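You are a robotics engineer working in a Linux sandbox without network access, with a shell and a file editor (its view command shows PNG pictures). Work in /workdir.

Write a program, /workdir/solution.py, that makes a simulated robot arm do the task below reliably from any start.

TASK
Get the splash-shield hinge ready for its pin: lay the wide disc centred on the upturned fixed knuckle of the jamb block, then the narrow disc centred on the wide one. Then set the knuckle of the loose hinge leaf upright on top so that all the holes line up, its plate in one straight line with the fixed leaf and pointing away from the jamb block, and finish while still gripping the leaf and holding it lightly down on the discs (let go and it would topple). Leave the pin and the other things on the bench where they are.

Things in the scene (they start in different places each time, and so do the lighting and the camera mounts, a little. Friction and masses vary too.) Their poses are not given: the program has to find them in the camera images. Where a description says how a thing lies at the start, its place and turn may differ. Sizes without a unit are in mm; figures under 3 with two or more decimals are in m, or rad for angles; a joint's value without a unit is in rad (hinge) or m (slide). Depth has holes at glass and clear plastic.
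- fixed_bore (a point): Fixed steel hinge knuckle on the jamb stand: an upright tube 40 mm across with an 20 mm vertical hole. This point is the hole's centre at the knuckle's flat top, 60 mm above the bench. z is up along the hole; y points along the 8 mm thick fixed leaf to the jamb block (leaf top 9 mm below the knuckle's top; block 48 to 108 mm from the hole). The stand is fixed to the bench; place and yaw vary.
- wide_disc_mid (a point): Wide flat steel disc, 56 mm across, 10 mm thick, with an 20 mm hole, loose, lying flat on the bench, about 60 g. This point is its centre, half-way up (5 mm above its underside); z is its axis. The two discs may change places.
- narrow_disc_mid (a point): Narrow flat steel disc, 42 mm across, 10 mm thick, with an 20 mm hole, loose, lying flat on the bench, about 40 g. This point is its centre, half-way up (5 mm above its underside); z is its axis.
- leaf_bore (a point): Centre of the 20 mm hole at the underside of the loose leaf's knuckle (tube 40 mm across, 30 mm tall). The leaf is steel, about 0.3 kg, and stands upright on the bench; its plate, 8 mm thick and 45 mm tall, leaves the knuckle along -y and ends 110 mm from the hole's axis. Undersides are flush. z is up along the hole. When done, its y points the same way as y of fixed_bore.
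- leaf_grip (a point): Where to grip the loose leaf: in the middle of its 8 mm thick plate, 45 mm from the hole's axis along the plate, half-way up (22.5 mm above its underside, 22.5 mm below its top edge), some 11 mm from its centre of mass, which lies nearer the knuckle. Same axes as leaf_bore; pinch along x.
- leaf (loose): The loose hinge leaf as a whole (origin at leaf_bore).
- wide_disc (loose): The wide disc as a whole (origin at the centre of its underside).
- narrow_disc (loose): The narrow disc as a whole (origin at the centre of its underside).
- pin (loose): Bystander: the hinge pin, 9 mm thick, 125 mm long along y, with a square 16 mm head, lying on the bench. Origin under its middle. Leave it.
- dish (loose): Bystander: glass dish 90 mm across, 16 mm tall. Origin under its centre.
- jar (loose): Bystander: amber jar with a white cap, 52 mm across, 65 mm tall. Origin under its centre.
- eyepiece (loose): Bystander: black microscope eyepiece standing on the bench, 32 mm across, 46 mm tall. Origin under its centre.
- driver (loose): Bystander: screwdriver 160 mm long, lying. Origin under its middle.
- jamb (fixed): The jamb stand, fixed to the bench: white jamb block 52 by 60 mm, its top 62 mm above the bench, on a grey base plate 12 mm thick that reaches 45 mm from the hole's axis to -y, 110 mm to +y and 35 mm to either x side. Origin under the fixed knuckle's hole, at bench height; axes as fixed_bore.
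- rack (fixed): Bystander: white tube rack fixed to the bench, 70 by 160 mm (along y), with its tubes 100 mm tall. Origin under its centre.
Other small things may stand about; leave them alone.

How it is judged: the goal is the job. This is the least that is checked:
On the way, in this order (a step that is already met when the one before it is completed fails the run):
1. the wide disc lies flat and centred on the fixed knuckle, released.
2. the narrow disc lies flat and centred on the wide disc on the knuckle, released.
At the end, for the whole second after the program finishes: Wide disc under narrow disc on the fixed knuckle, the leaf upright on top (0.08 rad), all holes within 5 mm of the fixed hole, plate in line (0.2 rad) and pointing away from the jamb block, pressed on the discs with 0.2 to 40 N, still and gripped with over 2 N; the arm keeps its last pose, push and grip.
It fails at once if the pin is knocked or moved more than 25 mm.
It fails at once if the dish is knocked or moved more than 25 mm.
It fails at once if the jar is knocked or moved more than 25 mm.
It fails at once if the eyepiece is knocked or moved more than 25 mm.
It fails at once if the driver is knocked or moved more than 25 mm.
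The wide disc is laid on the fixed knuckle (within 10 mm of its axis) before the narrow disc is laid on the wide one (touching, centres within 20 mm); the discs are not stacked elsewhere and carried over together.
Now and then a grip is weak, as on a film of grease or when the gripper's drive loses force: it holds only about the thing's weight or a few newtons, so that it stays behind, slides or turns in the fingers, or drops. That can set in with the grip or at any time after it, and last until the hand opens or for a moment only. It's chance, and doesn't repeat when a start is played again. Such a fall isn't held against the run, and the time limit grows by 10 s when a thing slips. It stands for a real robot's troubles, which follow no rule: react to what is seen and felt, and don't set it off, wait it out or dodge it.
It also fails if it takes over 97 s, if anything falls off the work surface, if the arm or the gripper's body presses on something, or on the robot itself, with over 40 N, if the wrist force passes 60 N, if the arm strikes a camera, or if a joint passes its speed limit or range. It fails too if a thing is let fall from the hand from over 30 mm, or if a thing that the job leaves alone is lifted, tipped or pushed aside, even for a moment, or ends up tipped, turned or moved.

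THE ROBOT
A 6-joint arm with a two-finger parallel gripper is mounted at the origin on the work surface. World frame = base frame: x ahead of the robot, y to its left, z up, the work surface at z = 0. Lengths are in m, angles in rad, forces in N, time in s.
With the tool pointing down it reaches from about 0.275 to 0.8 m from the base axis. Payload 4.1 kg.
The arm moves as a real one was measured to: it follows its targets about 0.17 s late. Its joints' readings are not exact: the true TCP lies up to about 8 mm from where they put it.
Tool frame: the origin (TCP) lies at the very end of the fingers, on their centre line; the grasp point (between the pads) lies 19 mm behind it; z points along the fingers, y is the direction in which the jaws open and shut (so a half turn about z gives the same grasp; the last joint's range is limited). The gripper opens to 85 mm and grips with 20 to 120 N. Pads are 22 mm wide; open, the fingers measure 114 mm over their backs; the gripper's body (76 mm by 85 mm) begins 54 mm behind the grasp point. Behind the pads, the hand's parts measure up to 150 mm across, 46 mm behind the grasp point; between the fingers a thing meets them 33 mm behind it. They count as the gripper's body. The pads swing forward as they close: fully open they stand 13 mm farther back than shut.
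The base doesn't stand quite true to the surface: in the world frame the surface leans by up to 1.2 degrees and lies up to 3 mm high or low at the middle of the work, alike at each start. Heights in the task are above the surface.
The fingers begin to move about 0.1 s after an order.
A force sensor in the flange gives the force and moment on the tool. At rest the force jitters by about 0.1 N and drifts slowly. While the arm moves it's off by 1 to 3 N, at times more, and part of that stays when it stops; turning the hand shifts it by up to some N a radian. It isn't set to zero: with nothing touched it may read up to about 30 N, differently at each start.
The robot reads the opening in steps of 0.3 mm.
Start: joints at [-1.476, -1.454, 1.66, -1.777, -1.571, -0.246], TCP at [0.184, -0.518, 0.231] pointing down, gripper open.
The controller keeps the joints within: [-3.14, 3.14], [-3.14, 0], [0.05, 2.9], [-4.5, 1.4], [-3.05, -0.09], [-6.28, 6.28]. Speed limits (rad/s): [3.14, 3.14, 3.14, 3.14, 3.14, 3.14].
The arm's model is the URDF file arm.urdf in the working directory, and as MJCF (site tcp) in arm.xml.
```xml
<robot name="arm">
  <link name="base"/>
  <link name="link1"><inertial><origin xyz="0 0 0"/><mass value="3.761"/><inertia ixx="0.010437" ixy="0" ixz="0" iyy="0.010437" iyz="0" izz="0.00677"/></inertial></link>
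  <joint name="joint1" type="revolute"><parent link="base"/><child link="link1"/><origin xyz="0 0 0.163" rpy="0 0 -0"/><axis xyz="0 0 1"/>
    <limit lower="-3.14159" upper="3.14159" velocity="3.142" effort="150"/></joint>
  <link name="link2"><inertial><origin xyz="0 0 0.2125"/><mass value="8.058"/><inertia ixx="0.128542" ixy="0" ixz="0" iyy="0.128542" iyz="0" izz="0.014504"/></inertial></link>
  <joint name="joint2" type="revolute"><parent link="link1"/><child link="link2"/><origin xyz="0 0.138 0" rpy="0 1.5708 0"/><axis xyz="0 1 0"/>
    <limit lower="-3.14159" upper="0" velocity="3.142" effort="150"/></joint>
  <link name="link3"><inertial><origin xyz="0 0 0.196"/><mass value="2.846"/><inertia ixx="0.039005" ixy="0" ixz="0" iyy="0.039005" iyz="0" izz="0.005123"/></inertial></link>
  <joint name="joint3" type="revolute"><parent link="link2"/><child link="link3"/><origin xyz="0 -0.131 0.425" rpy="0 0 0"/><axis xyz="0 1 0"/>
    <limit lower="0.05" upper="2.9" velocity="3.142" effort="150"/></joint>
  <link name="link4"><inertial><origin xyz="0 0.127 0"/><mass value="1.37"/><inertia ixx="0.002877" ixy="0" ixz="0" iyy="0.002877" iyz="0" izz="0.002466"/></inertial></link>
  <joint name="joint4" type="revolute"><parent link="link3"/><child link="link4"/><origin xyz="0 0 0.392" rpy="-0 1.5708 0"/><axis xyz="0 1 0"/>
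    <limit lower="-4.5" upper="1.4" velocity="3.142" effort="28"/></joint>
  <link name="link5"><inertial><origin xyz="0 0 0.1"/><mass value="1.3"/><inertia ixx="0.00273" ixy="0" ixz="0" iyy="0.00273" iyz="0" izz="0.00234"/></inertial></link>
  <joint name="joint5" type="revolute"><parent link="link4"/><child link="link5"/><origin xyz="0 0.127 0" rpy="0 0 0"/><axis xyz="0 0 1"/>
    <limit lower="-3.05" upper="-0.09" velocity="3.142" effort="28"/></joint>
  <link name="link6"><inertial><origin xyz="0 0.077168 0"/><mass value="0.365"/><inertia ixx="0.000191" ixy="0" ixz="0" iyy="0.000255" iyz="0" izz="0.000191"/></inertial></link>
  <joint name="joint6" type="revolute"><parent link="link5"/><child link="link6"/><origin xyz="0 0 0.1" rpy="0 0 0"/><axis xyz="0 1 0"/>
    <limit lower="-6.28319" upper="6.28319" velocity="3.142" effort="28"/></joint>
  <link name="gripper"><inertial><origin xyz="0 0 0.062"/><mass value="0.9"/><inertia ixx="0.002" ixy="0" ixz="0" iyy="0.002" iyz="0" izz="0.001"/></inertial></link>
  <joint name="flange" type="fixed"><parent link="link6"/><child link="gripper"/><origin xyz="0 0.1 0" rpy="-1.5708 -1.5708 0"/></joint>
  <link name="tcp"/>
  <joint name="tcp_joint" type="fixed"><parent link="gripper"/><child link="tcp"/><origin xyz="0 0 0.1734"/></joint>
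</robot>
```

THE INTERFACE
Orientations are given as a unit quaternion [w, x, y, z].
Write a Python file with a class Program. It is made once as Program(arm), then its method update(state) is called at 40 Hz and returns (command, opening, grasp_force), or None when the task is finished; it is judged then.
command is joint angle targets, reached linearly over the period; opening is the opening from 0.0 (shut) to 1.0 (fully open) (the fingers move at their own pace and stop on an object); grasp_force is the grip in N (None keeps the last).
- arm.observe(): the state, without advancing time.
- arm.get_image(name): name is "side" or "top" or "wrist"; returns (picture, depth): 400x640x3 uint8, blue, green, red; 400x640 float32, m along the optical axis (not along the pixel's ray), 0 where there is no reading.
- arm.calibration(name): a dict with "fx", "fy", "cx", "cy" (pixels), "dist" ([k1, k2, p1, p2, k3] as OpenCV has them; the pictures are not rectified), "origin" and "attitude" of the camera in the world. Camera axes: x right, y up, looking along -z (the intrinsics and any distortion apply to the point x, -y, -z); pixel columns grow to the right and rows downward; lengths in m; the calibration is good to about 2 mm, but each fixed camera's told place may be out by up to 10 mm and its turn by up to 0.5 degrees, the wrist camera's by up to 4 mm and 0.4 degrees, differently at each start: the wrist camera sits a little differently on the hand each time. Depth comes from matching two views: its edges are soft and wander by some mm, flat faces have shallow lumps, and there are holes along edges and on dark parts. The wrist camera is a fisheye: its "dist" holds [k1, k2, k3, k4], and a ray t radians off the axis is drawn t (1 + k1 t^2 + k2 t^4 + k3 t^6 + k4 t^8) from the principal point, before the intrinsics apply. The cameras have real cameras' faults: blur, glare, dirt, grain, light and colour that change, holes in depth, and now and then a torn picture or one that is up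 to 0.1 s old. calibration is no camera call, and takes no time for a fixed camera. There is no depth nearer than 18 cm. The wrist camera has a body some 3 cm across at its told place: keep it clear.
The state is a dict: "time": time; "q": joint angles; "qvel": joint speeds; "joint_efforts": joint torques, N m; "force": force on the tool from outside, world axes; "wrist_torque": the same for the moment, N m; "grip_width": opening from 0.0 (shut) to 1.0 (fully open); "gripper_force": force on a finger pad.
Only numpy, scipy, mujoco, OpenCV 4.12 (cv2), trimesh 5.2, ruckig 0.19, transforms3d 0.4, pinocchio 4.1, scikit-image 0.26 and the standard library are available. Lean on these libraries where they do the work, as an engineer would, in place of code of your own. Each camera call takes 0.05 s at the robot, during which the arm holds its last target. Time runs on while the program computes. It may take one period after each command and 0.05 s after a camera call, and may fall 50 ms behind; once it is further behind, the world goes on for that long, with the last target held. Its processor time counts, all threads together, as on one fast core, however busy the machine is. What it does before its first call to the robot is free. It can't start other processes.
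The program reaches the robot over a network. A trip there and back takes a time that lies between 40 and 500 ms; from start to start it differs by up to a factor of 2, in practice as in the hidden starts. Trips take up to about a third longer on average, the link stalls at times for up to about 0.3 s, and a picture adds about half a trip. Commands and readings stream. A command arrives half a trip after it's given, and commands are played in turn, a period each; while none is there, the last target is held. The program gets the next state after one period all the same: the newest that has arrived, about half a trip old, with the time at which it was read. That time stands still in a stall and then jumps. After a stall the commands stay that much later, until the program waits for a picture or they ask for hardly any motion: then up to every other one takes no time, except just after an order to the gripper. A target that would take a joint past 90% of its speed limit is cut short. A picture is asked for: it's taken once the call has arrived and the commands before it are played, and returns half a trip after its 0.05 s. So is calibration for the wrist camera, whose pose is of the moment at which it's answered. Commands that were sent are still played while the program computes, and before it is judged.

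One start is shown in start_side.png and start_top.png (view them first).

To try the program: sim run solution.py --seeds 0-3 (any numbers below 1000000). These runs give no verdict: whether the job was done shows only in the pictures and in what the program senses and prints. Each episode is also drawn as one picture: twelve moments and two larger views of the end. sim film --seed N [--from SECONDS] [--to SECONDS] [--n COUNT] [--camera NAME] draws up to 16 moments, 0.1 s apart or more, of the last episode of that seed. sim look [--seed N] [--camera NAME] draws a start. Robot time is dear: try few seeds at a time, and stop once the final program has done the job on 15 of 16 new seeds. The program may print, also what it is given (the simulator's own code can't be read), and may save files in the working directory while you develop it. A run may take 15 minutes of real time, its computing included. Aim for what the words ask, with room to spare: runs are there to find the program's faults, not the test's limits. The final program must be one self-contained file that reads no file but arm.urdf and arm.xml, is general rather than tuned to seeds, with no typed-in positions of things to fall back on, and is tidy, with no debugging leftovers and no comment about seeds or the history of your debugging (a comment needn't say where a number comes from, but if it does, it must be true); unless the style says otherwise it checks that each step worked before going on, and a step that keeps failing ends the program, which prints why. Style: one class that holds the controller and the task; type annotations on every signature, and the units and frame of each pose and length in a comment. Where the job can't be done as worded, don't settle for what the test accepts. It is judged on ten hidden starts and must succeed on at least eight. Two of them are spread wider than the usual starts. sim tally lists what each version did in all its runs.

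```bash
cd /workdir; ls -la; cat arm.xml; sim --help; nproc
```

View /workdir/start_side.png

View /workdir/start_top.png

```text
total 664
drwxr-xr-x  3 agent agent   4096 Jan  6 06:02 .
drwxr-xr-x 23 root  root    4096 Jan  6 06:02 ..
-rw-r--r--  1 agent agent   2853 Jan  1  1970 arm.urdf
-rw-r--r--  1 agent agent   1908 Jan  1  1970 arm.xml
drwxr-xr-x  2 agent agent   4096 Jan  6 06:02 pics
-rw-r--r--  1 agent agent 266455 Jan  1  1970 start_side.png
-rw-r--r--  1 agent agent 388432 Jan  1  1970 start_top.png
<mujoco model="arm">
  <compiler angle="radian" eulerseq="XYZ"/>
  <worldbody>
    <body name="link1" pos="0 0 0.163" euler="0 0 -0">
      <joint name="joint1" axis="0 0 1" range="-3.14159 3.14159" armature="2.92"/>
      <inertial pos="0 0 0" mass="3.761" fullinertia="0.010437 0.010437 0.00677 0 0 0"/>
      <body name="link2" pos="0 0.138 0" euler="0 1.5708 0">
        <joint name="joint2" axis="0 1 0" range="-3.14159 0" armature="2.92"/>
        <inertial pos="0 0 0.2125" mass="8.058" fullinertia="0.128542 0.128542 0.014504 0 0 0"/>
        <body name="link3" pos="0 -0.131 0.425" euler="0 0 0">
          <joint name="joint3" axis="0 1 0" range="0.05 2.9" armature="2.59"/>
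          <inertial pos="0 0 0.196" mass="2.846" fullinertia="0.039005 0.039005 0.005123 0 0 0"/>
          <body name="link4" pos="0 0 0.392" euler="-0 1.5708 0">
            <joint name="joint4" axis="0 1 0" range="-4.5 1.4" armature="0.302"/>
            <inertial pos="0 0.127 0" mass="1.37" fullinertia="0.002877 0.002877 0.002466 0 0 0"/>
            <body name="link5" pos="0 0.127 0" euler="0 0 0">
              <joint name="joint5" axis="0 0 1" range="-3.05 -0.09" armature="0.297"/>
              <inertial pos="0 0 0.1" mass="1.3" fullinertia="0.00273 0.00273 0.00234 0 0 0"/>
              <body name="link6" pos="0 0 0.1" euler="0 0 0">
                <joint name="joint6" axis="0 1 0" range="-6.28319 6.28319" armature="0.292"/>
                <inertial pos="0 0.077168 0" mass="0.365" fullinertia="0.000191 0.000255 0.000191 0 0 0"/>
                <body name="gripper" pos="0 0.1 0" euler="-1.5708 -1.5708 0">
                  <inertial pos="0 0 0.062" mass="0.9" diaginertia="0.002 0.002 0.001"/>
                  <site name="tcp" pos="0 0 0.1734"/>
                </body>
              </body>
            </body>
          </body>
        </body>
      </body>
    </body>
  </worldbody>
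</mujoco>usage: sim [-h] {run,look,film,tally} ...

positional arguments:
  {run,look,film,tally}

options:
  -h, --help            show this help message and exit
4
```

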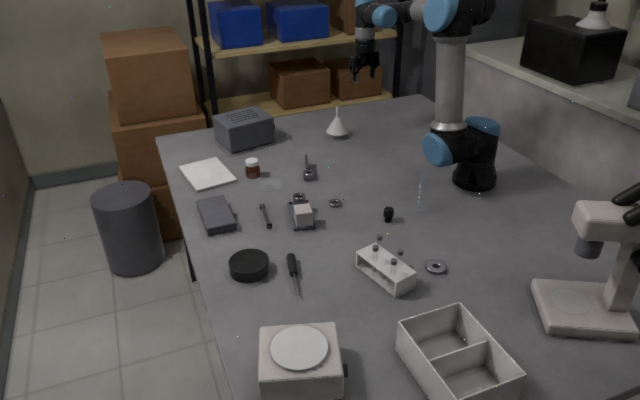

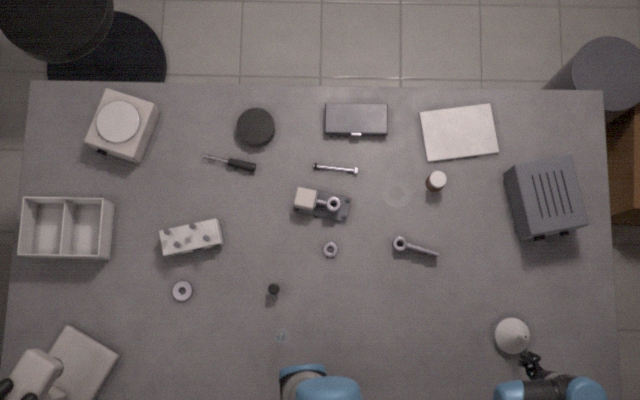

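```bash
cd /workdir; for c in run look film tally; do sim $c --help; done; ls pics; sim tally; python3 -c "import sys;print(sys.version)"; python3 -c "import matplotlib"
```

```text
usage: sim run [-h] [--seeds SEEDS] [--film] program

positional arguments:
  program

options:
  -h, --help     show this help message and exit
  --seeds SEEDS
  --film
usage: sim look [-h] [--seed SEED] [--camera CAMERA]

options:
  -h, --help       show this help message and exit
  --seed SEED
  --camera CAMERA
usage: sim film [-h] [--seed SEED] [--from START] [--to STOP] [--n N]
                [--camera CAMERA]

options:
  -h, --help       show this help message and exit
  --seed SEED
  --from START
  --to STOP
  --n N
  --camera CAMERA
usage: sim tally [-h] [program]

positional arguments:
  program

options:
  -h, --help  show this help message and exit
no runs yet
3.13.15 (main, Aug  5 2026, 12:25:43) [GCC 15.3.0]
Traceback (most recent call last):
  File "<string>", line 1, in <module>
    import matplotlib
ModuleNotFoundError: No module named 'matplotlib'
```

```bash
cd /workdir; for s in 1 2 3 4 5 6; do sim look --seed $s --camera top; done; sim look --seed 1 --camera wrist; ls pics
```

```text
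picture: /workdir/pics/look_1.png
picture: /workdir/pics/look_2.png
picture: /workdir/pics/look_3.png
picture: /workdir/pics/look_4.png
picture: /workdir/pics/look_5.png
picture: /workdir/pics/look_6.png
picture: /workdir/pics/look_7.png
look_1.png
look_2.png
look_3.png
look_4.png
look_5.png
look_6.png
look_7.png
```

```bash
cd /workdir; python3 -c "
import cv2,numpy as np
I=[cv2.imread(f'pics/look_{i}.png') for i in range(1,8)]
print([i.shape for i in I])
cv2.imwrite('m.png',np.vstack([np.hstack(I[0:2]),np.hstack(I[2:4]),np.hstack(I[4:6])]))"
```

View /workdir/m.png

View /workdir/pics/look_7.png

```text
[(400, 640, 3), (400, 640, 3), (400, 640, 3), (400, 640, 3), (400, 640, 3), (400, 640, 3), (400, 640, 3)]
```

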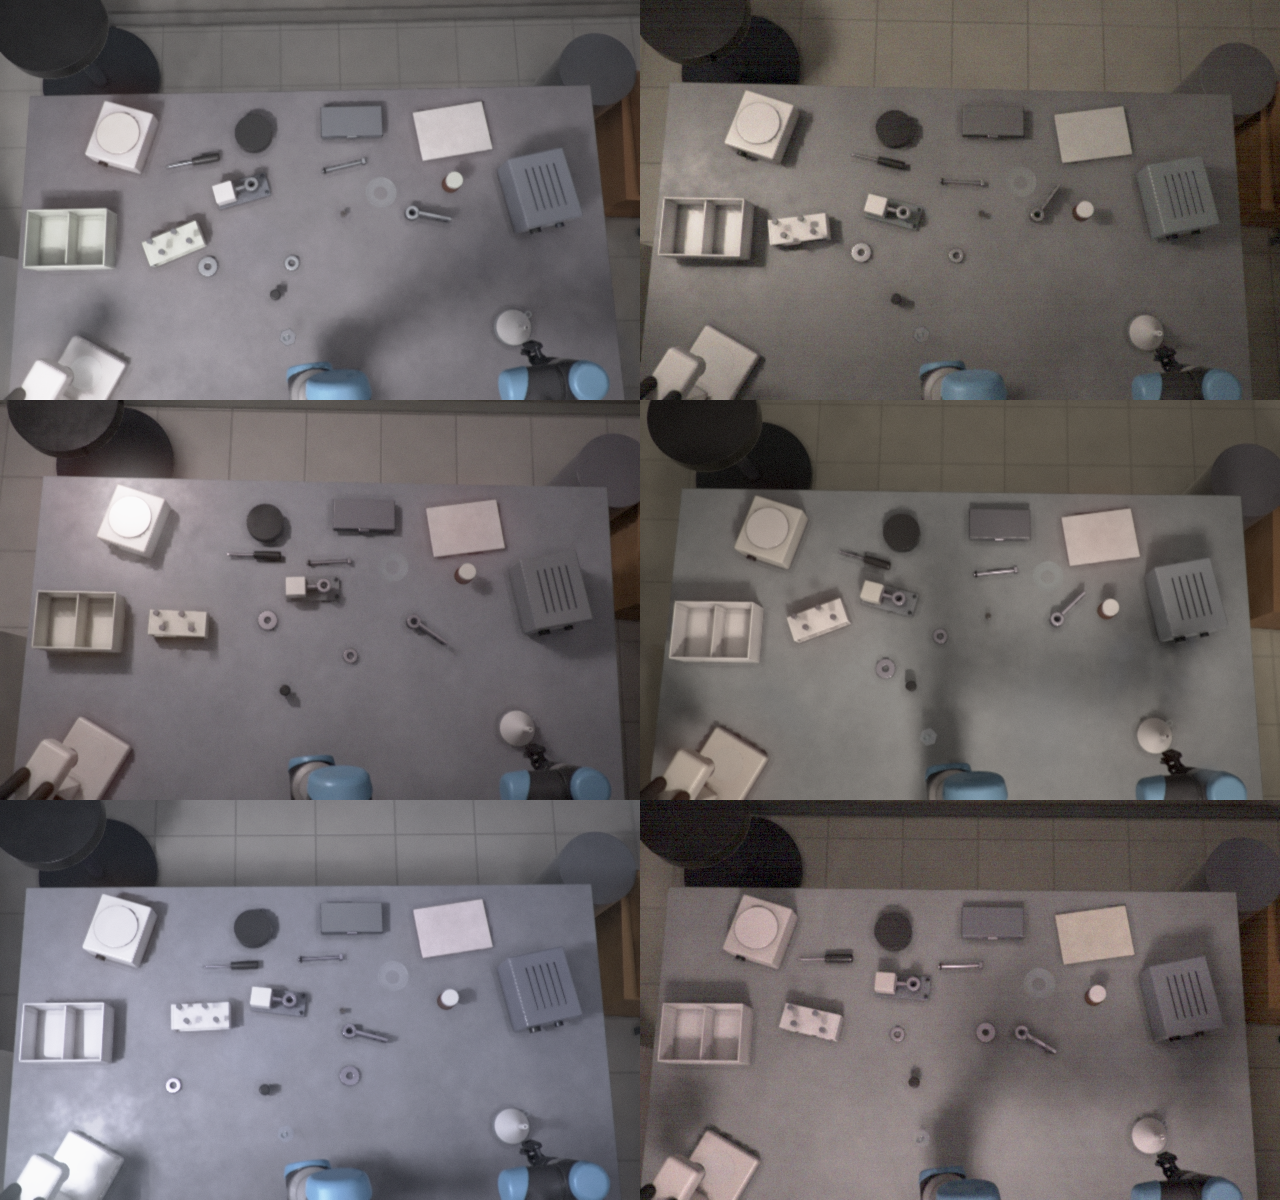

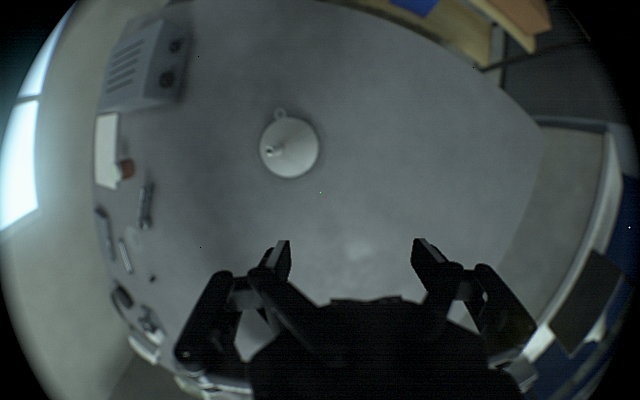

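```bash
mkdir -p /workdir/data; cd /workdir; cat > probe.py <<'E'
import numpy as np, mujoco, pickle, time, os
from scipy.spatial.transform import Rotation as Rot
class Program:
    def __init__(s, arm):
        s.arm=arm; s.m=mujoco.MjModel.from_xml_path('arm.xml'); s.d=mujoco.MjData(s.m)
        s.st=arm.observe(); s.q=np.array(s.st['q']); s.op=1.0; s.rec=[]; s.log=[]; s.g=s.run()
    def fk(s,q):
        s.d.qpos[:]=q; mujoco.mj_kinematics(s.m,s.d); mujoco.mj_comPos(s.m,s.d)
        return s.d.site_xpos[0].copy(), s.d.site_xmat[0].reshape(3,3).copy()
    def ik(s,p,R,q):
        q=q.copy()
        for i in range(50):
            a,B=s.fk(q); e=np.r_[p-a,Rot.from_matrix(R@B.T).as_rotvec()]
            if np.linalg.norm(e)<1e-6: break
            J=np.zeros((6,6)); mujoco.mj_jacSite(s.m,s.d,J[:3],J[3:],0)
            dq=np.linalg.solve(J,e); q+=dq*min(1,0.3/np.abs(dq).max())
        return q
    def snap(s,n):
        t=s.arm.observe()['time']
        im,d=s.arm.get_image(n); t1=s.arm.observe()['time']; c=s.arm.calibration(n); o=s.arm.observe()
        s.rec.append(dict(n=n,im=im,d=d,c=c,st=o,qc=s.q.copy())); print(n,t,t1,o['time'])
    def go(s,p,yaw,T):
        R=Rot.from_euler('z',yaw).as_matrix()@np.diag([1,-1,-1.])
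        q1=s.ik(np.array(p),R,s.q); q0=s.q.copy(); n=int(T*40)
        for i in range(1,n+1):
            u=i/n; s.q=q0+(q1-q0)*(10*u**3-15*u**4+6*u**5); yield
        for i in range(20): yield
    def run(s):
        print(s.st); print(s.fk(s.q))
        for n in ['top','top','top','side','side','wrist']:
            s.snap(n); yield
        for r in s.rec: print(r['n'],r['c'])
        p,R=s.fk(s.q); y0=np.arctan2(R[1,0],R[0,0]); print(y0)
        c=s.rec[-1]['c']; print('cam in tool',R.T@(np.array(c['origin'])-p), R.T@Rot.from_quat(c['attitude'],scalar_first=True).as_matrix())
        for p,yaw,T in [((.45,-.2,.2),y0+1.2,2),((.5,0,.2),y0+1.2,1.2),((.5,.15,.2),y0+1.2,1.),((.5,.15,.14),y0+1.2,1.),((.5,.15,.14),y0+2.77,1.5)]:
            yield from s.go(p,yaw,T); s.snap('wrist'); yield
        for o in (.66,.5,.1,0.):
            s.op=o
            for i in range(30): yield
            s.snap('wrist'); yield
        s.snap('top'); s.snap('side')
        k=len(os.listdir('data')); pickle.dump((s.rec,s.log),open(f'data/p{k}_{os.getpid()}.pkl','wb'))
    def update(s,st):
        s.st=st; s.log.append((st,s.q.copy(),s.op))
        try: next(s.g)
        except StopIteration: return None
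        return s.q,s.op,40.
E
time sim run probe.py --seeds 1; ls data pics
```

```text
seed 1: ran (17.05 s)
  peaks (forces smoothed over 0.04 s; joint_speed as a share of its limit): {'wrist_N': 0.94, 'joint_speed': 0.6}
  printed:
    {'time': 0.0, 'q': array([-1.476096, -1.4535  ,  1.659996, -1.777308, -1.5708  , -0.246096]), 'qvel': array([-0.00033847,  0.00053501, -0.0008104 , -0.00068045,  0.0028673 ,
            0.00133251]), 'joint_efforts': array([ 2.41546430e-01, -2.86493640e+01, -2.25257770e+01, -2.48217667e+00,
            6.68646478e-03,  8.46820042e-03]), 'force': array([  1.65887588, -10.97880323,  -4.92779089]), 'wrist_torque': array([ 0.02869252, -0.00191686,  0.02191264]), 'gripper_force': 0.0, 'grip_width': 1.0010772833723653}
    (array([ 0.18383684, -0.51835168,  0.23130654]), array([[ 3.34241189e-01, -9.42487574e-01, -6.33132456e-06],
           [-9.42487574e-01, -3.34241189e-01, -9.86455528e-06],
           [ 7.18103132e-06,  9.26433541e-06, -1.00000000e+00]]))
    top 0.0 0.1083 0.1083
    top 0.1333 0.275 0.275
    top 0.3 0.4583 0.4583
    side 0.4833 0.6167 0.6167
    side 0.6417 0.8 0.8
    wrist 0.825 0.9667 1.025
    top {'fx': 609.3, 'fy': 609.3, 'cx': 317.0, 'cy': 209.9, 'dist': array([0.0073, 0.    , 0.    , 0.    , 0.    ]), 'origin': array([0.29424926, 0.01977043, 1.74149454]), 'attitude': array([-0.69727384, -0.06285578,  0.06759227,  0.71083727])}
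    top {'fx': 609.3, 'fy': 609.3, 'cx': 317.0, 'cy': 209.9, 'dist': array([0.0073, 0.    , 0.    , 0.    , 0.    ]), 'origin': array([0.29424926, 0.01977043, 1.74149454]), 'attitude': array([-0.69727384, -0.06285578,  0.06759227,  0.71083727])}
    top {'fx': 609.3, 'fy': 609.3, 'cx': 317.0, 'cy': 209.9, 'dist': array([0.0073, 0.    , 0.    , 0.    , 0.    ]), 'origin': array([0.29424926, 0.01977043, 1.74149454]), 'attitude': array([-0.69727384, -0.06285578,  0.06759227,  0.71083727])}
    side {'fx': 509.07777777777784, 'fy': 508.9333333333334, 'cx': 317.7111111111111, 'cy': 201.65555555555557, 'dist': array([0., 0., 0., 0., 0.]), 'origin': array([1.08965587, 1.27266418, 0.86476172]), 'attitude': array([0.16663893, 0.08181718, 0.49027732, 0.85156654])}
    side {'fx': 509.07777777777784, 'fy': 508.9333333333334, 'cx': 317.7111111111111, 'cy': 201.65555555555557, 'dist': array([0., 0., 0., 0., 0.]), 'origin': array([1.08965587, 1.27266418, 0.86476172]), 'attitude': array([0.16663893, 0.08181718, 0.49027732, 0.85156654])}
    wrist {'fx': 213.93, 'fy': 214.31, 'cx': 331.07, 'cy': 203.52, 'dist': array([-0.01835, -0.00654,  0.00138, -0.0001 ]), 'origin': array([ 0.22394856, -0.57667308,  0.37411824]), 'attitude': array([-0.1678488 ,  0.02314774, -0.134786  ,  0.97628054])}
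    -1.229996326790115
    cam in tool [ 0.0683752  -0.01831007 -0.14281139] [[-2.82389043e-04  9.62591851e-01  2.70955438e-01]
     [ 9.99999958e-01  2.55780205e-04  1.33516753e-04]
     [ 5.92171010e-05  2.70955465e-01 -9.62591883e-01]]
    wrist 3.55 3.7083 3.7667
    wrist 5.4833 5.6417 5.7
    wrist 7.2167 7.3833 7.4417
    wrist 8.9583 9.1083 9.175
    wrist 11.2 11.3417 11.4083
    wrist 12.1833 12.3417 12.4
    wrist 13.175 13.325 13.3917
    wrist 14.1667 14.3167 14.3833
    wrist 15.15 15.3083 15.375
    top 15.3917 15.5333 15.5333
    side 15.5333 15.7167 15.7167
seed 1 drawn, picture: /workdir/pics/film_1_1.png
1 run
data:
p0_1417.pkl

pics:
film_1_1.png
look_1.png
look_2.png
look_3.png
look_4.png
look_5.png
look_6.png
look_7.png

real	0m35.884s
user	0m0.054s
sys	0m0.012s
```

```bash
cd /workdir; cat > v.py <<'E'
import pickle,glob,cv2,numpy as np
from scipy.spatial.transform import Rotation as Rot
def cloud(r):
    c=r['c']; K=np.array([[c['fx'],0,c['cx']],[0,c['fy'],c['cy']],[0,0,1]])
    uv=np.stack(np.meshgrid(np.arange(640.),np.arange(400.)),-1).reshape(-1,1,2)
    n=(cv2.fisheye.undistortPoints(uv,K,c['dist']) if len(c['dist'])==4 else cv2.undistortPoints(uv,K,c['dist'])).reshape(400,640,2)
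    ray=np.dstack([n[...,0],-n[...,1],-np.ones((400,640))])
    P=(ray*r['d'][...,None])@Rot.from_quat(c['attitude'],scalar_first=True).as_matrix().T+c['origin']
    P[r['d']==0]=np.nan
    return P
def hv(P,lo=-.01,hi=.07):
    z=P[...,2]; o=cv2.applyColorMap(np.clip((np.nan_to_num(z)-lo)/(hi-lo)*255,0,255).astype(np.uint8),cv2.COLORMAP_TURBO); o[np.isnan(z)]=0; return o
E
python3 -c "
from v import *
rec,log=pickle.load(open(glob.glob('data/p0*')[0],'rb'))
cv2.imwrite('m.png',np.vstack([np.hstack([rec[i]['im'],hv(cloud(rec[i]))]) for i in (0,3,6,7)]))
cv2.imwrite('m2.png',np.vstack([np.hstack([rec[i]['im'],hv(cloud(rec[i]))]) for i in (8,9,10,13)]))
for r in rec[11:15]: print(r['st']['grip_width'])
"
```

View /workdir/m.png

View /workdir/m2.png

```text
0.659016393442623
0.49896955503512885
0.1004215456674473
0.0
```

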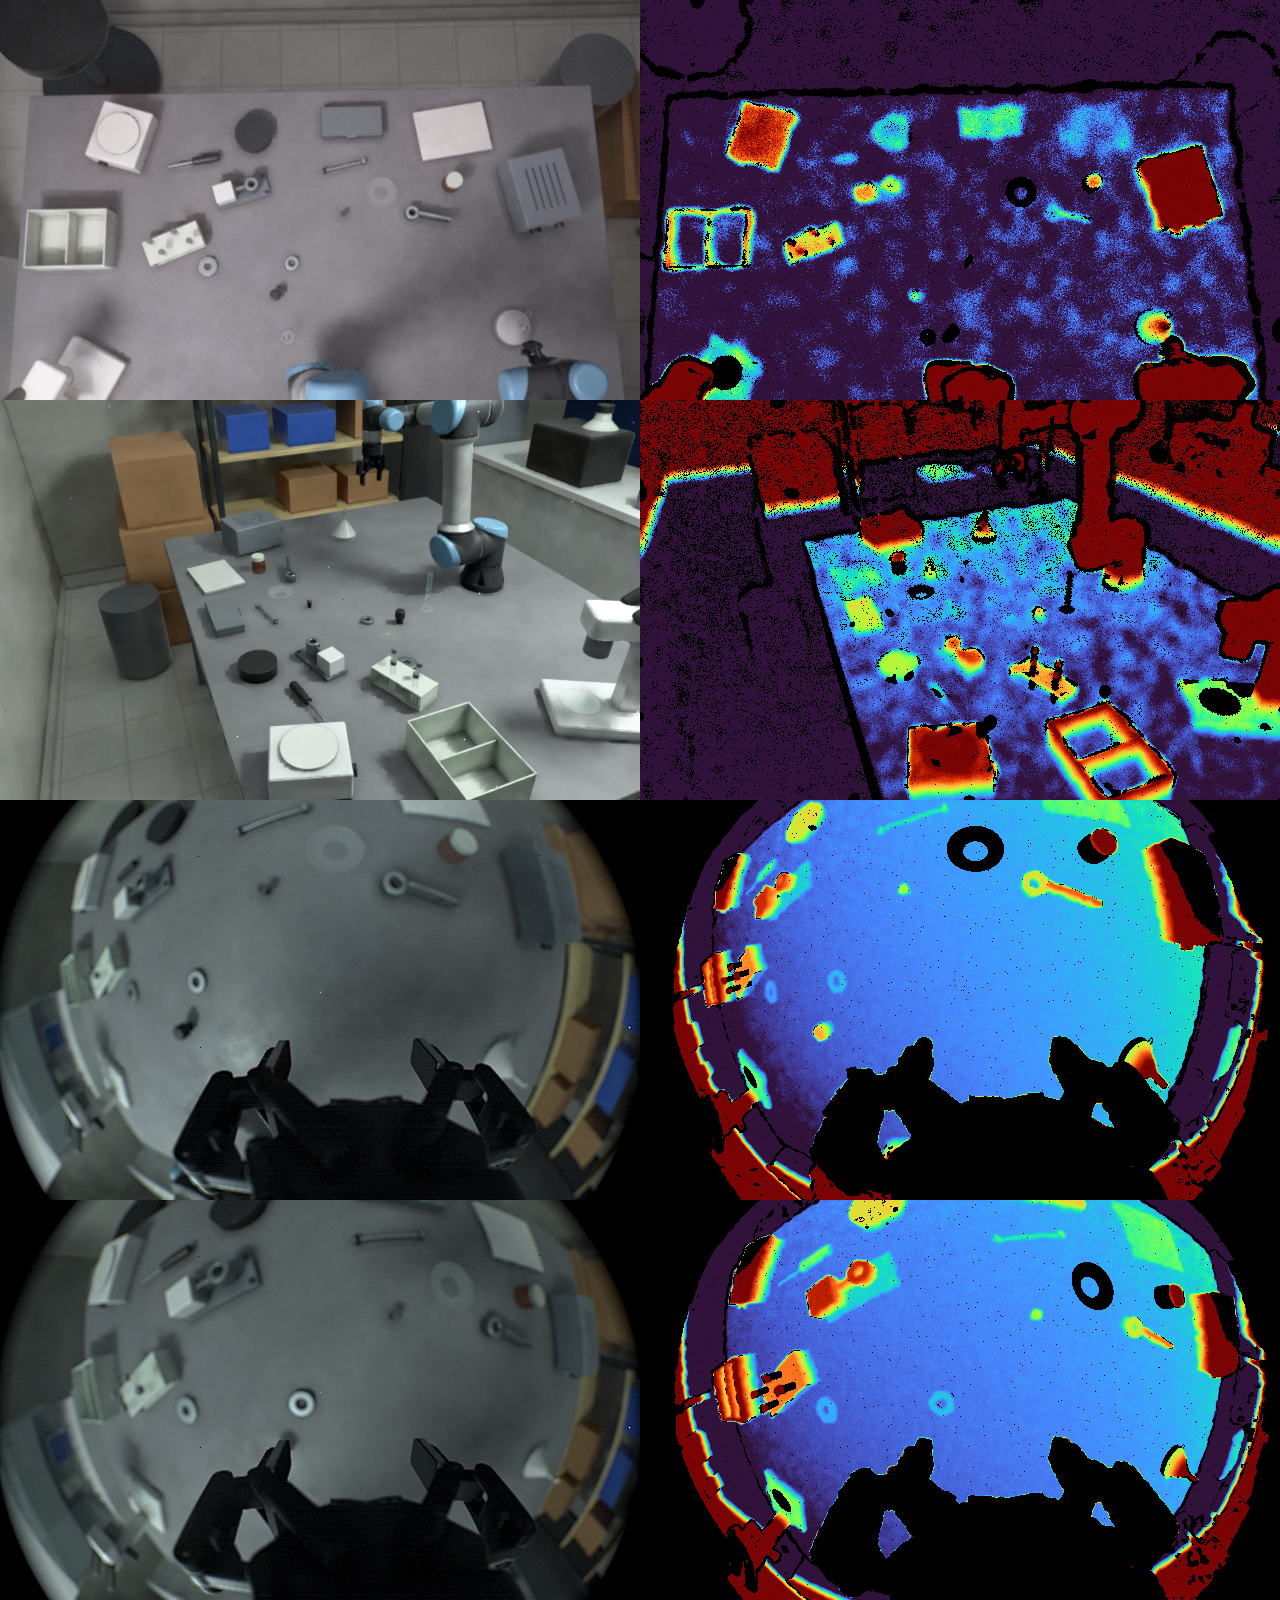

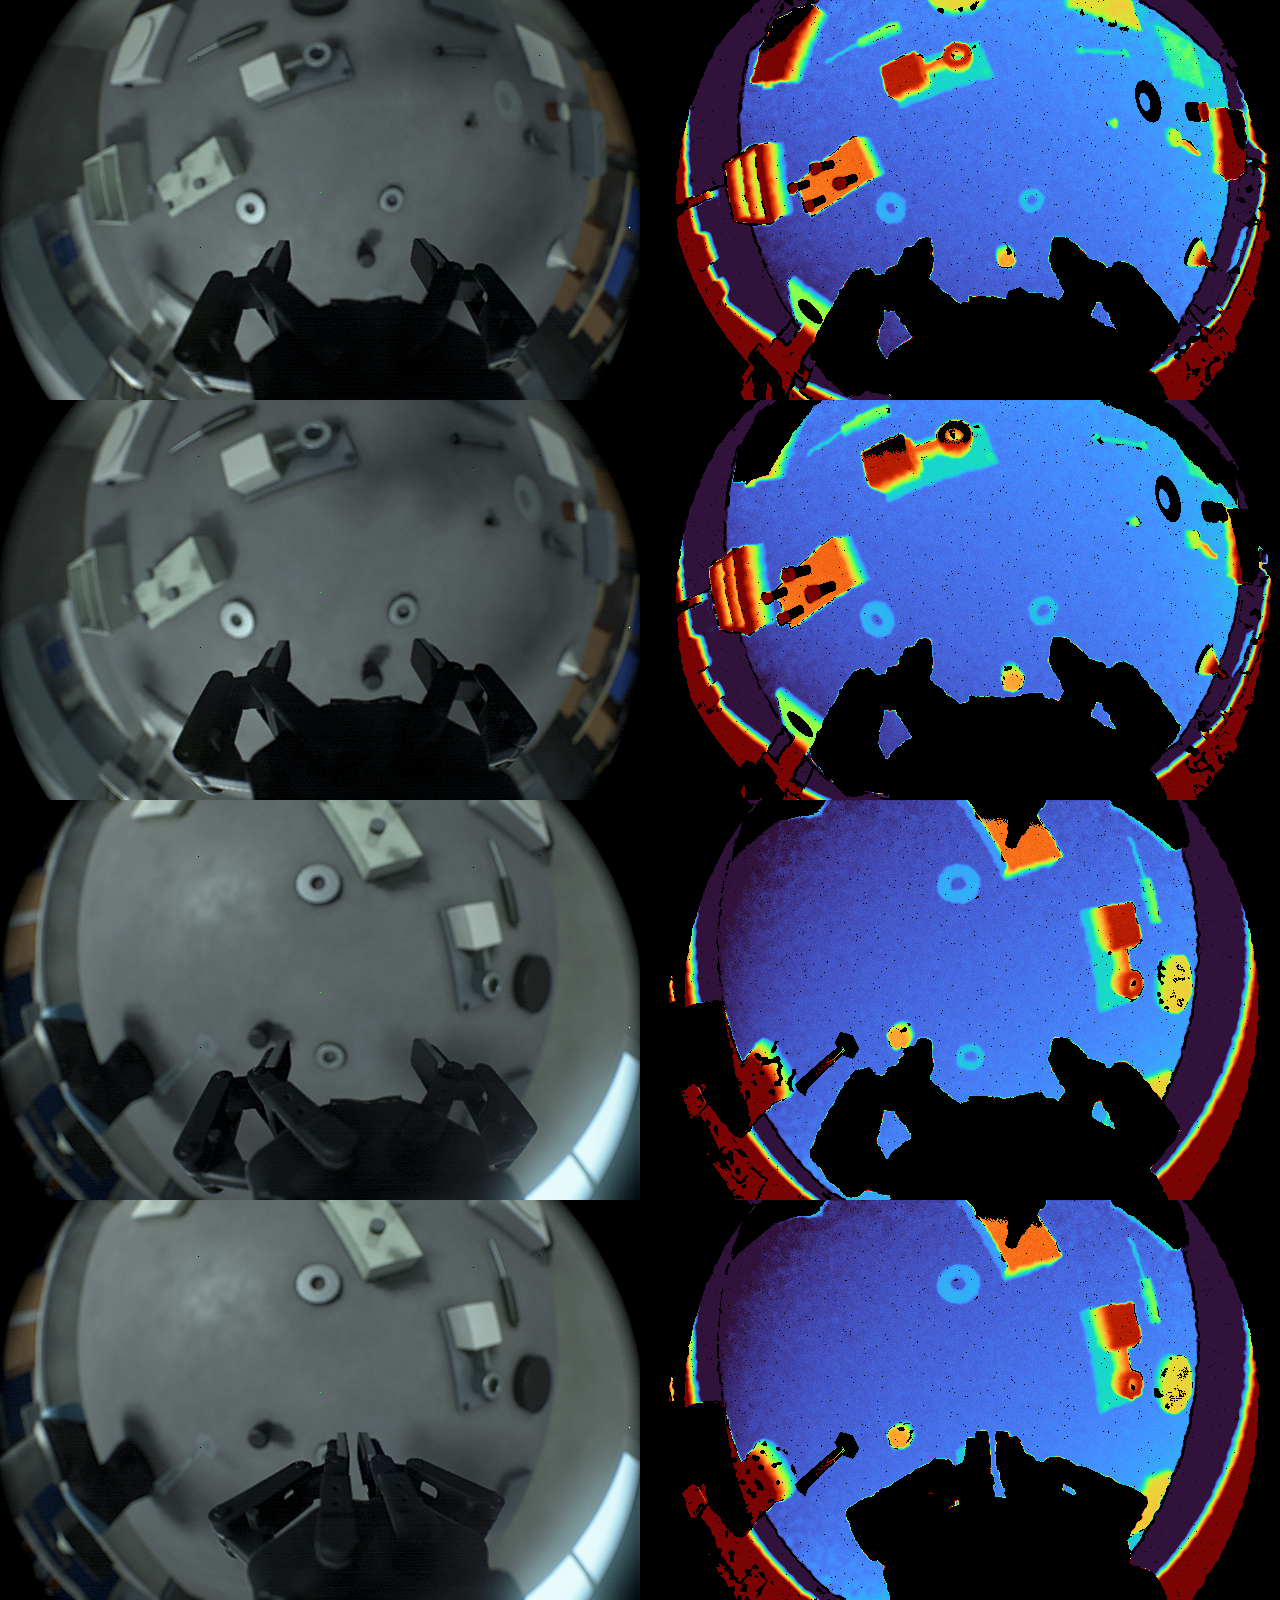

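```bash
cd /workdir; cat >> v.py <<'E'
import mujoco
np.set_printoptions(precision=4,suppress=True,linewidth=170)
M=mujoco.MjModel.from_xml_path('arm.xml'); D=mujoco.MjData(M)
def fk(q):
    D.qpos[:]=q; mujoco.mj_kinematics(M,D); return D.site_xpos[0].copy(), D.site_xmat[0].reshape(3,3).copy()
def plane(P):
    Q=P.reshape(-1,3); Q=Q[np.isfinite(Q[:,0])]
    w=np.abs(Q[:,2])<.02
    for t in (.008,.004,.002,.002):
        A=np.c_[Q[:,:2]-[.5,0],np.ones(len(Q))]; k=np.linalg.lstsq(A[w],Q[w,2],rcond=None)[0]; r=Q[:,2]-A@k; w=np.abs(r)<t
    return k,r[w].std()
E
python3 -c "
from v import *
rec,log=pickle.load(open(glob.glob('data/p0*')[0],'rb'))
ims=[]
for r in rec[5:15]:
    p,R=fk(r['st']['q']); c=r['c']
    P=cloud(r); P[np.linalg.norm(P[...,:2]-c['origin'][:2],axis=2)>.25]=np.nan
    k,s=plane(P)
    print(R.T@(c['origin']-p), Rot.from_matrix(R.T@Rot.from_quat(c['attitude'],scalar_first=True).as_matrix()).as_rotvec(), (r['st']['q']-r['qc'])*1e3,k,round(s,5), r['st']['force'])
    P[...,2]-=(P[...,0]-.5)*k[0]+P[...,1]*k[1]+k[2]
    ims.append(hv(P,-.004,.014))
    for h in (.03,.045,.06):
      w=np.abs(P[...,2]-h)<.004
cv2.imwrite('m.png',np.vstack([np.hstack(ims[2:4]),np.hstack(ims[4:6]),cv2.resize(rec[9]['im'][100:300,200:520],None,fx=4,fy=4,interpolation=cv2.INTER_CUBIC)]))
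for st,q,o in log[40:125:3]: print(round(st['time'],3),(st['q']-q)[[0,1,5]],st['force'],st['wrist_torque'])
for st,q,o in log[-125:-60:2]: print(round(st['time'],3),o,st['grip_width'],st['gripper_force'])
"
```

View /workdir/m.png

```text
[ 0.0684 -0.0183 -0.1428] [2.0744 2.0749 0.2865] [0.    0.012 0.    0.    0.    0.   ] [ 0.0043 -0.0223 -0.0009] 0.0008 [  1.4742 -10.9411  -5.1414]
[ 0.0684 -0.0183 -0.1428] [2.0743 2.0749 0.2865] [-0.0032  0.0099  0.0055 -0.002   0.0054 -0.0032] [ 0.0088 -0.018   0.0019] 0.00077 [ 3.9887 -3.3997 -5.1739]
[ 0.0684 -0.0183 -0.1428] [2.0744 2.0749 0.2865] [-0.0148  0.0003  0.0014  0.0011 -0.0072 -0.0148] [ 0.0104 -0.0131  0.0024] 0.00078 [ 4.3537 -3.4086 -4.7022]
[ 0.0684 -0.0183 -0.1428] [2.0744 2.0749 0.2865] [-0.0045  0.0057 -0.0022  0.0004 -0.0073 -0.0165] [ 0.0104 -0.0097  0.002 ] 0.00079 [ 4.2674 -3.9222 -4.724 ]
[ 0.0684 -0.0183 -0.1428] [2.0744 2.0749 0.2865] [-0.0045  0.0144 -0.0002  0.0017 -0.0073  0.0195] [ 0.0104 -0.0096  0.0022] 0.00075 [ 4.2454 -3.3867 -4.5565]
[ 0.0684 -0.0183 -0.1428] [2.0744 2.0749 0.2865] [ 0.0068  0.0017 -0.0103 -0.0034 -0.0039  0.0348] [ 0.0109 -0.0138  0.0028] 0.00074 [-3.7147  1.3364 -4.9942]
[ 0.0684 -0.0183 -0.1428] [2.0744 2.0749 0.2865] [-0.0052  0.0017 -0.0103 -0.0034 -0.0039 -0.0132] [ 0.0109 -0.0138  0.0028] 0.00074 [-3.7817  1.1366 -4.6918]
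[ 0.0684 -0.0183 -0.1428] [2.0744 2.0749 0.2866] [ 0.0068 -0.0103 -0.0103 -0.0034 -0.0039  0.0108] [ 0.0109 -0.0139  0.0029] 0.00074 [-3.8395  1.4123 -4.7514]
[ 0.0684 -0.0183 -0.1428] [2.0744 2.0749 0.2865] [ 0.0068  0.0017 -0.0103 -0.0034 -0.0039  0.0108] [ 0.0109 -0.0139  0.0028] 0.00074 [-3.9681  1.2128 -4.7342]
[ 0.0684 -0.0183 -0.1428] [2.0744 2.0749 0.2865] [-0.0052  0.0017  0.0017 -0.0034 -0.0039  0.0108] [ 0.0109 -0.0138  0.0028] 0.00074 [-3.9088  1.2206 -4.7443]
1.9 [-0.154   0.0236  0.0819] [ 2.7032 -9.8278 -3.1706] [-0.0404  0.0618  0.0081]
1.983 [-0.1622  0.0249  0.0864] [  1.7023 -10.1205  -4.2615] [-0.0501  0.0441 -0.0085]
2.05 [-0.1766  0.0271  0.0941] [ 2.6547 -9.364  -4.4003] [-0.0361  0.0336 -0.0003]
2.133 [-0.1766  0.0271  0.0942] [ 1.0852 -6.4127 -5.555 ] [-0.0251  0.0217 -0.009 ]
2.2 [-0.1839  0.0282  0.0981] [ 5.524  -6.9749 -7.1929] [-0.0262 -0.001  -0.0155]
2.283 [-0.1755  0.0269  0.0937] [ 6.3493 -7.2639 -2.9213] [-0.0057 -0.0092 -0.0265]
2.358 [-0.1692  0.0259  0.0903] [ 4.2677 -7.036  -3.871 ] [ 0.009  -0.0291 -0.0232]
2.433 [-0.1591  0.0244  0.085 ] [ 3.5083 -8.9272 -5.0257] [ 0.0285 -0.0302 -0.0351]
2.5 [-0.1514  0.0232  0.0809] [ 6.0913 -4.8459 -4.707 ] [ 0.0564 -0.0269 -0.0333]
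2.583 [-0.1298  0.0199  0.0694] [ 5.5446 -3.5286 -5.2525] [ 0.064  -0.0298 -0.0285]
2.658 [-0.1116  0.0171  0.0598] [ 5.3333 -4.6461 -2.6015] [ 0.0841 -0.0194 -0.0421]
2.725 [-0.0961  0.0147  0.0515] [ 5.2506 -6.4123 -3.8987] [ 0.0958 -0.0182 -0.0392]
2.8 [-0.0754  0.0115  0.0405] [ 4.3056 -4.3996 -3.134 ] [ 0.1021 -0.0054 -0.0337]
2.883 [-0.0526  0.008   0.0283] [ 3.7208 -2.8257 -4.5696] [ 0.1044 -0.0055 -0.0426]
2.95 [-0.037   0.0056  0.02  ] [ 2.9021 -3.9191 -4.632 ] [ 0.0987  0.0103 -0.0397]
3.033 [-0.0204  0.0031  0.0111] [ 5.2086 -3.4027 -5.039 ] [ 0.0954  0.0186 -0.0305]
3.1 [-0.0112  0.0017  0.0062] [ 3.9691 -3.3455 -5.2547] [ 0.0783  0.0259 -0.0316]
3.183 [-0.0047  0.0007  0.0027] [ 4.3299 -3.2651 -5.0108] [ 0.0572  0.0296 -0.0414]
3.258 [-0.0019  0.0003  0.0012] [ 4.7776 -3.3212 -5.1622] [ 0.0387  0.0383 -0.032 ]
3.325 [-0.0009  0.0001  0.0005] [ 4.0316 -3.4585 -4.8997] [ 0.0309  0.0356 -0.0428]
3.408 [-0.0003  0.      0.0002] [ 4.2484 -3.7335 -4.6884] [ 0.0182  0.0443 -0.0321]
3.483 [-0.0001  0.      0.0001] [ 4.189  -3.3838 -4.8133] [ 0.0175  0.0452 -0.0361]
3.55 [-0.0001  0.      0.    ] [ 4.3271 -3.2765 -4.8082] [ 0.0169  0.04   -0.0387]
3.842 [-0.0003 -0.     -0.0003] [ 4.151  -3.6147 -4.7822] [ 0.0167  0.0406 -0.0354]
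3.908 [-0.0041 -0.0002 -0.0041] [ 4.0623 -3.4479 -4.613 ] [ 0.0115  0.0442 -0.0317]
3.992 [-0.0147 -0.0006 -0.0146] [ 3.7074 -3.6034 -4.98  ] [-0.0065  0.0513 -0.0382]
4.067 [-0.0324 -0.0014 -0.0323] [ 4.1811 -3.2859 -4.9084] [-0.0401  0.0762 -0.0298]
4.133 [-0.056  -0.0024 -0.0557] [ 4.0744 -4.122  -5.0363] [-0.0745  0.078  -0.0366]
4.217 [-0.079  -0.0034 -0.0786] [ 3.8616 -5.2053 -5.0722] [-0.0901  0.1015 -0.0393]
11.433 1.0 1.0010772833723653 0.0
11.483 0.66 1.0010772833723653 0.0
11.542 0.66 1.0010772833723653 0.0
11.592 0.66 1.0010772833723653 0.0
11.642 0.66 0.9602810304449648 0.0
11.683 0.66 0.8975175644028104 0.0
11.742 0.66 0.8033723653395785 0.0
11.792 0.66 0.7186416861826698 0.0
11.842 0.66 0.6621545667447306 0.0
11.883 0.66 0.659016393442623 0.0
11.933 0.66 0.659016393442623 0.0
11.992 0.66 0.659016393442623 0.0
12.042 0.66 0.659016393442623 0.0
12.092 0.66 0.659016393442623 0.0
12.133 0.66 0.659016393442623 0.0
12.183 0.66 0.659016393442623 0.0
12.458 0.5 0.659016393442623 0.0
12.508 0.5 0.659016393442623 0.0
12.558 0.5 0.659016393442623 0.0
12.6 0.5 0.6527400468384075 0.0
12.65 0.5 0.577423887587822 0.0
12.7 0.5 0.5052459016393442 0.0
12.75 0.5 0.49896955503512885 0.0
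12.808 0.5 0.49896955503512885 0.0
12.85 0.5 0.49896955503512885 0.0
12.9 0.5 0.49896955503512885 0.0
12.95 0.5 0.49896955503512885 0.0
13.0 0.5 0.49896955503512885 0.0
13.058 0.5 0.49896955503512885 0.0
13.108 0.5 0.49896955503512885 0.0
13.15 0.5 0.49896955503512885 0.0
13.417 0.5 0.49896955503512885 0.0
13.458 0.1 0.49896955503512885 0.0
```

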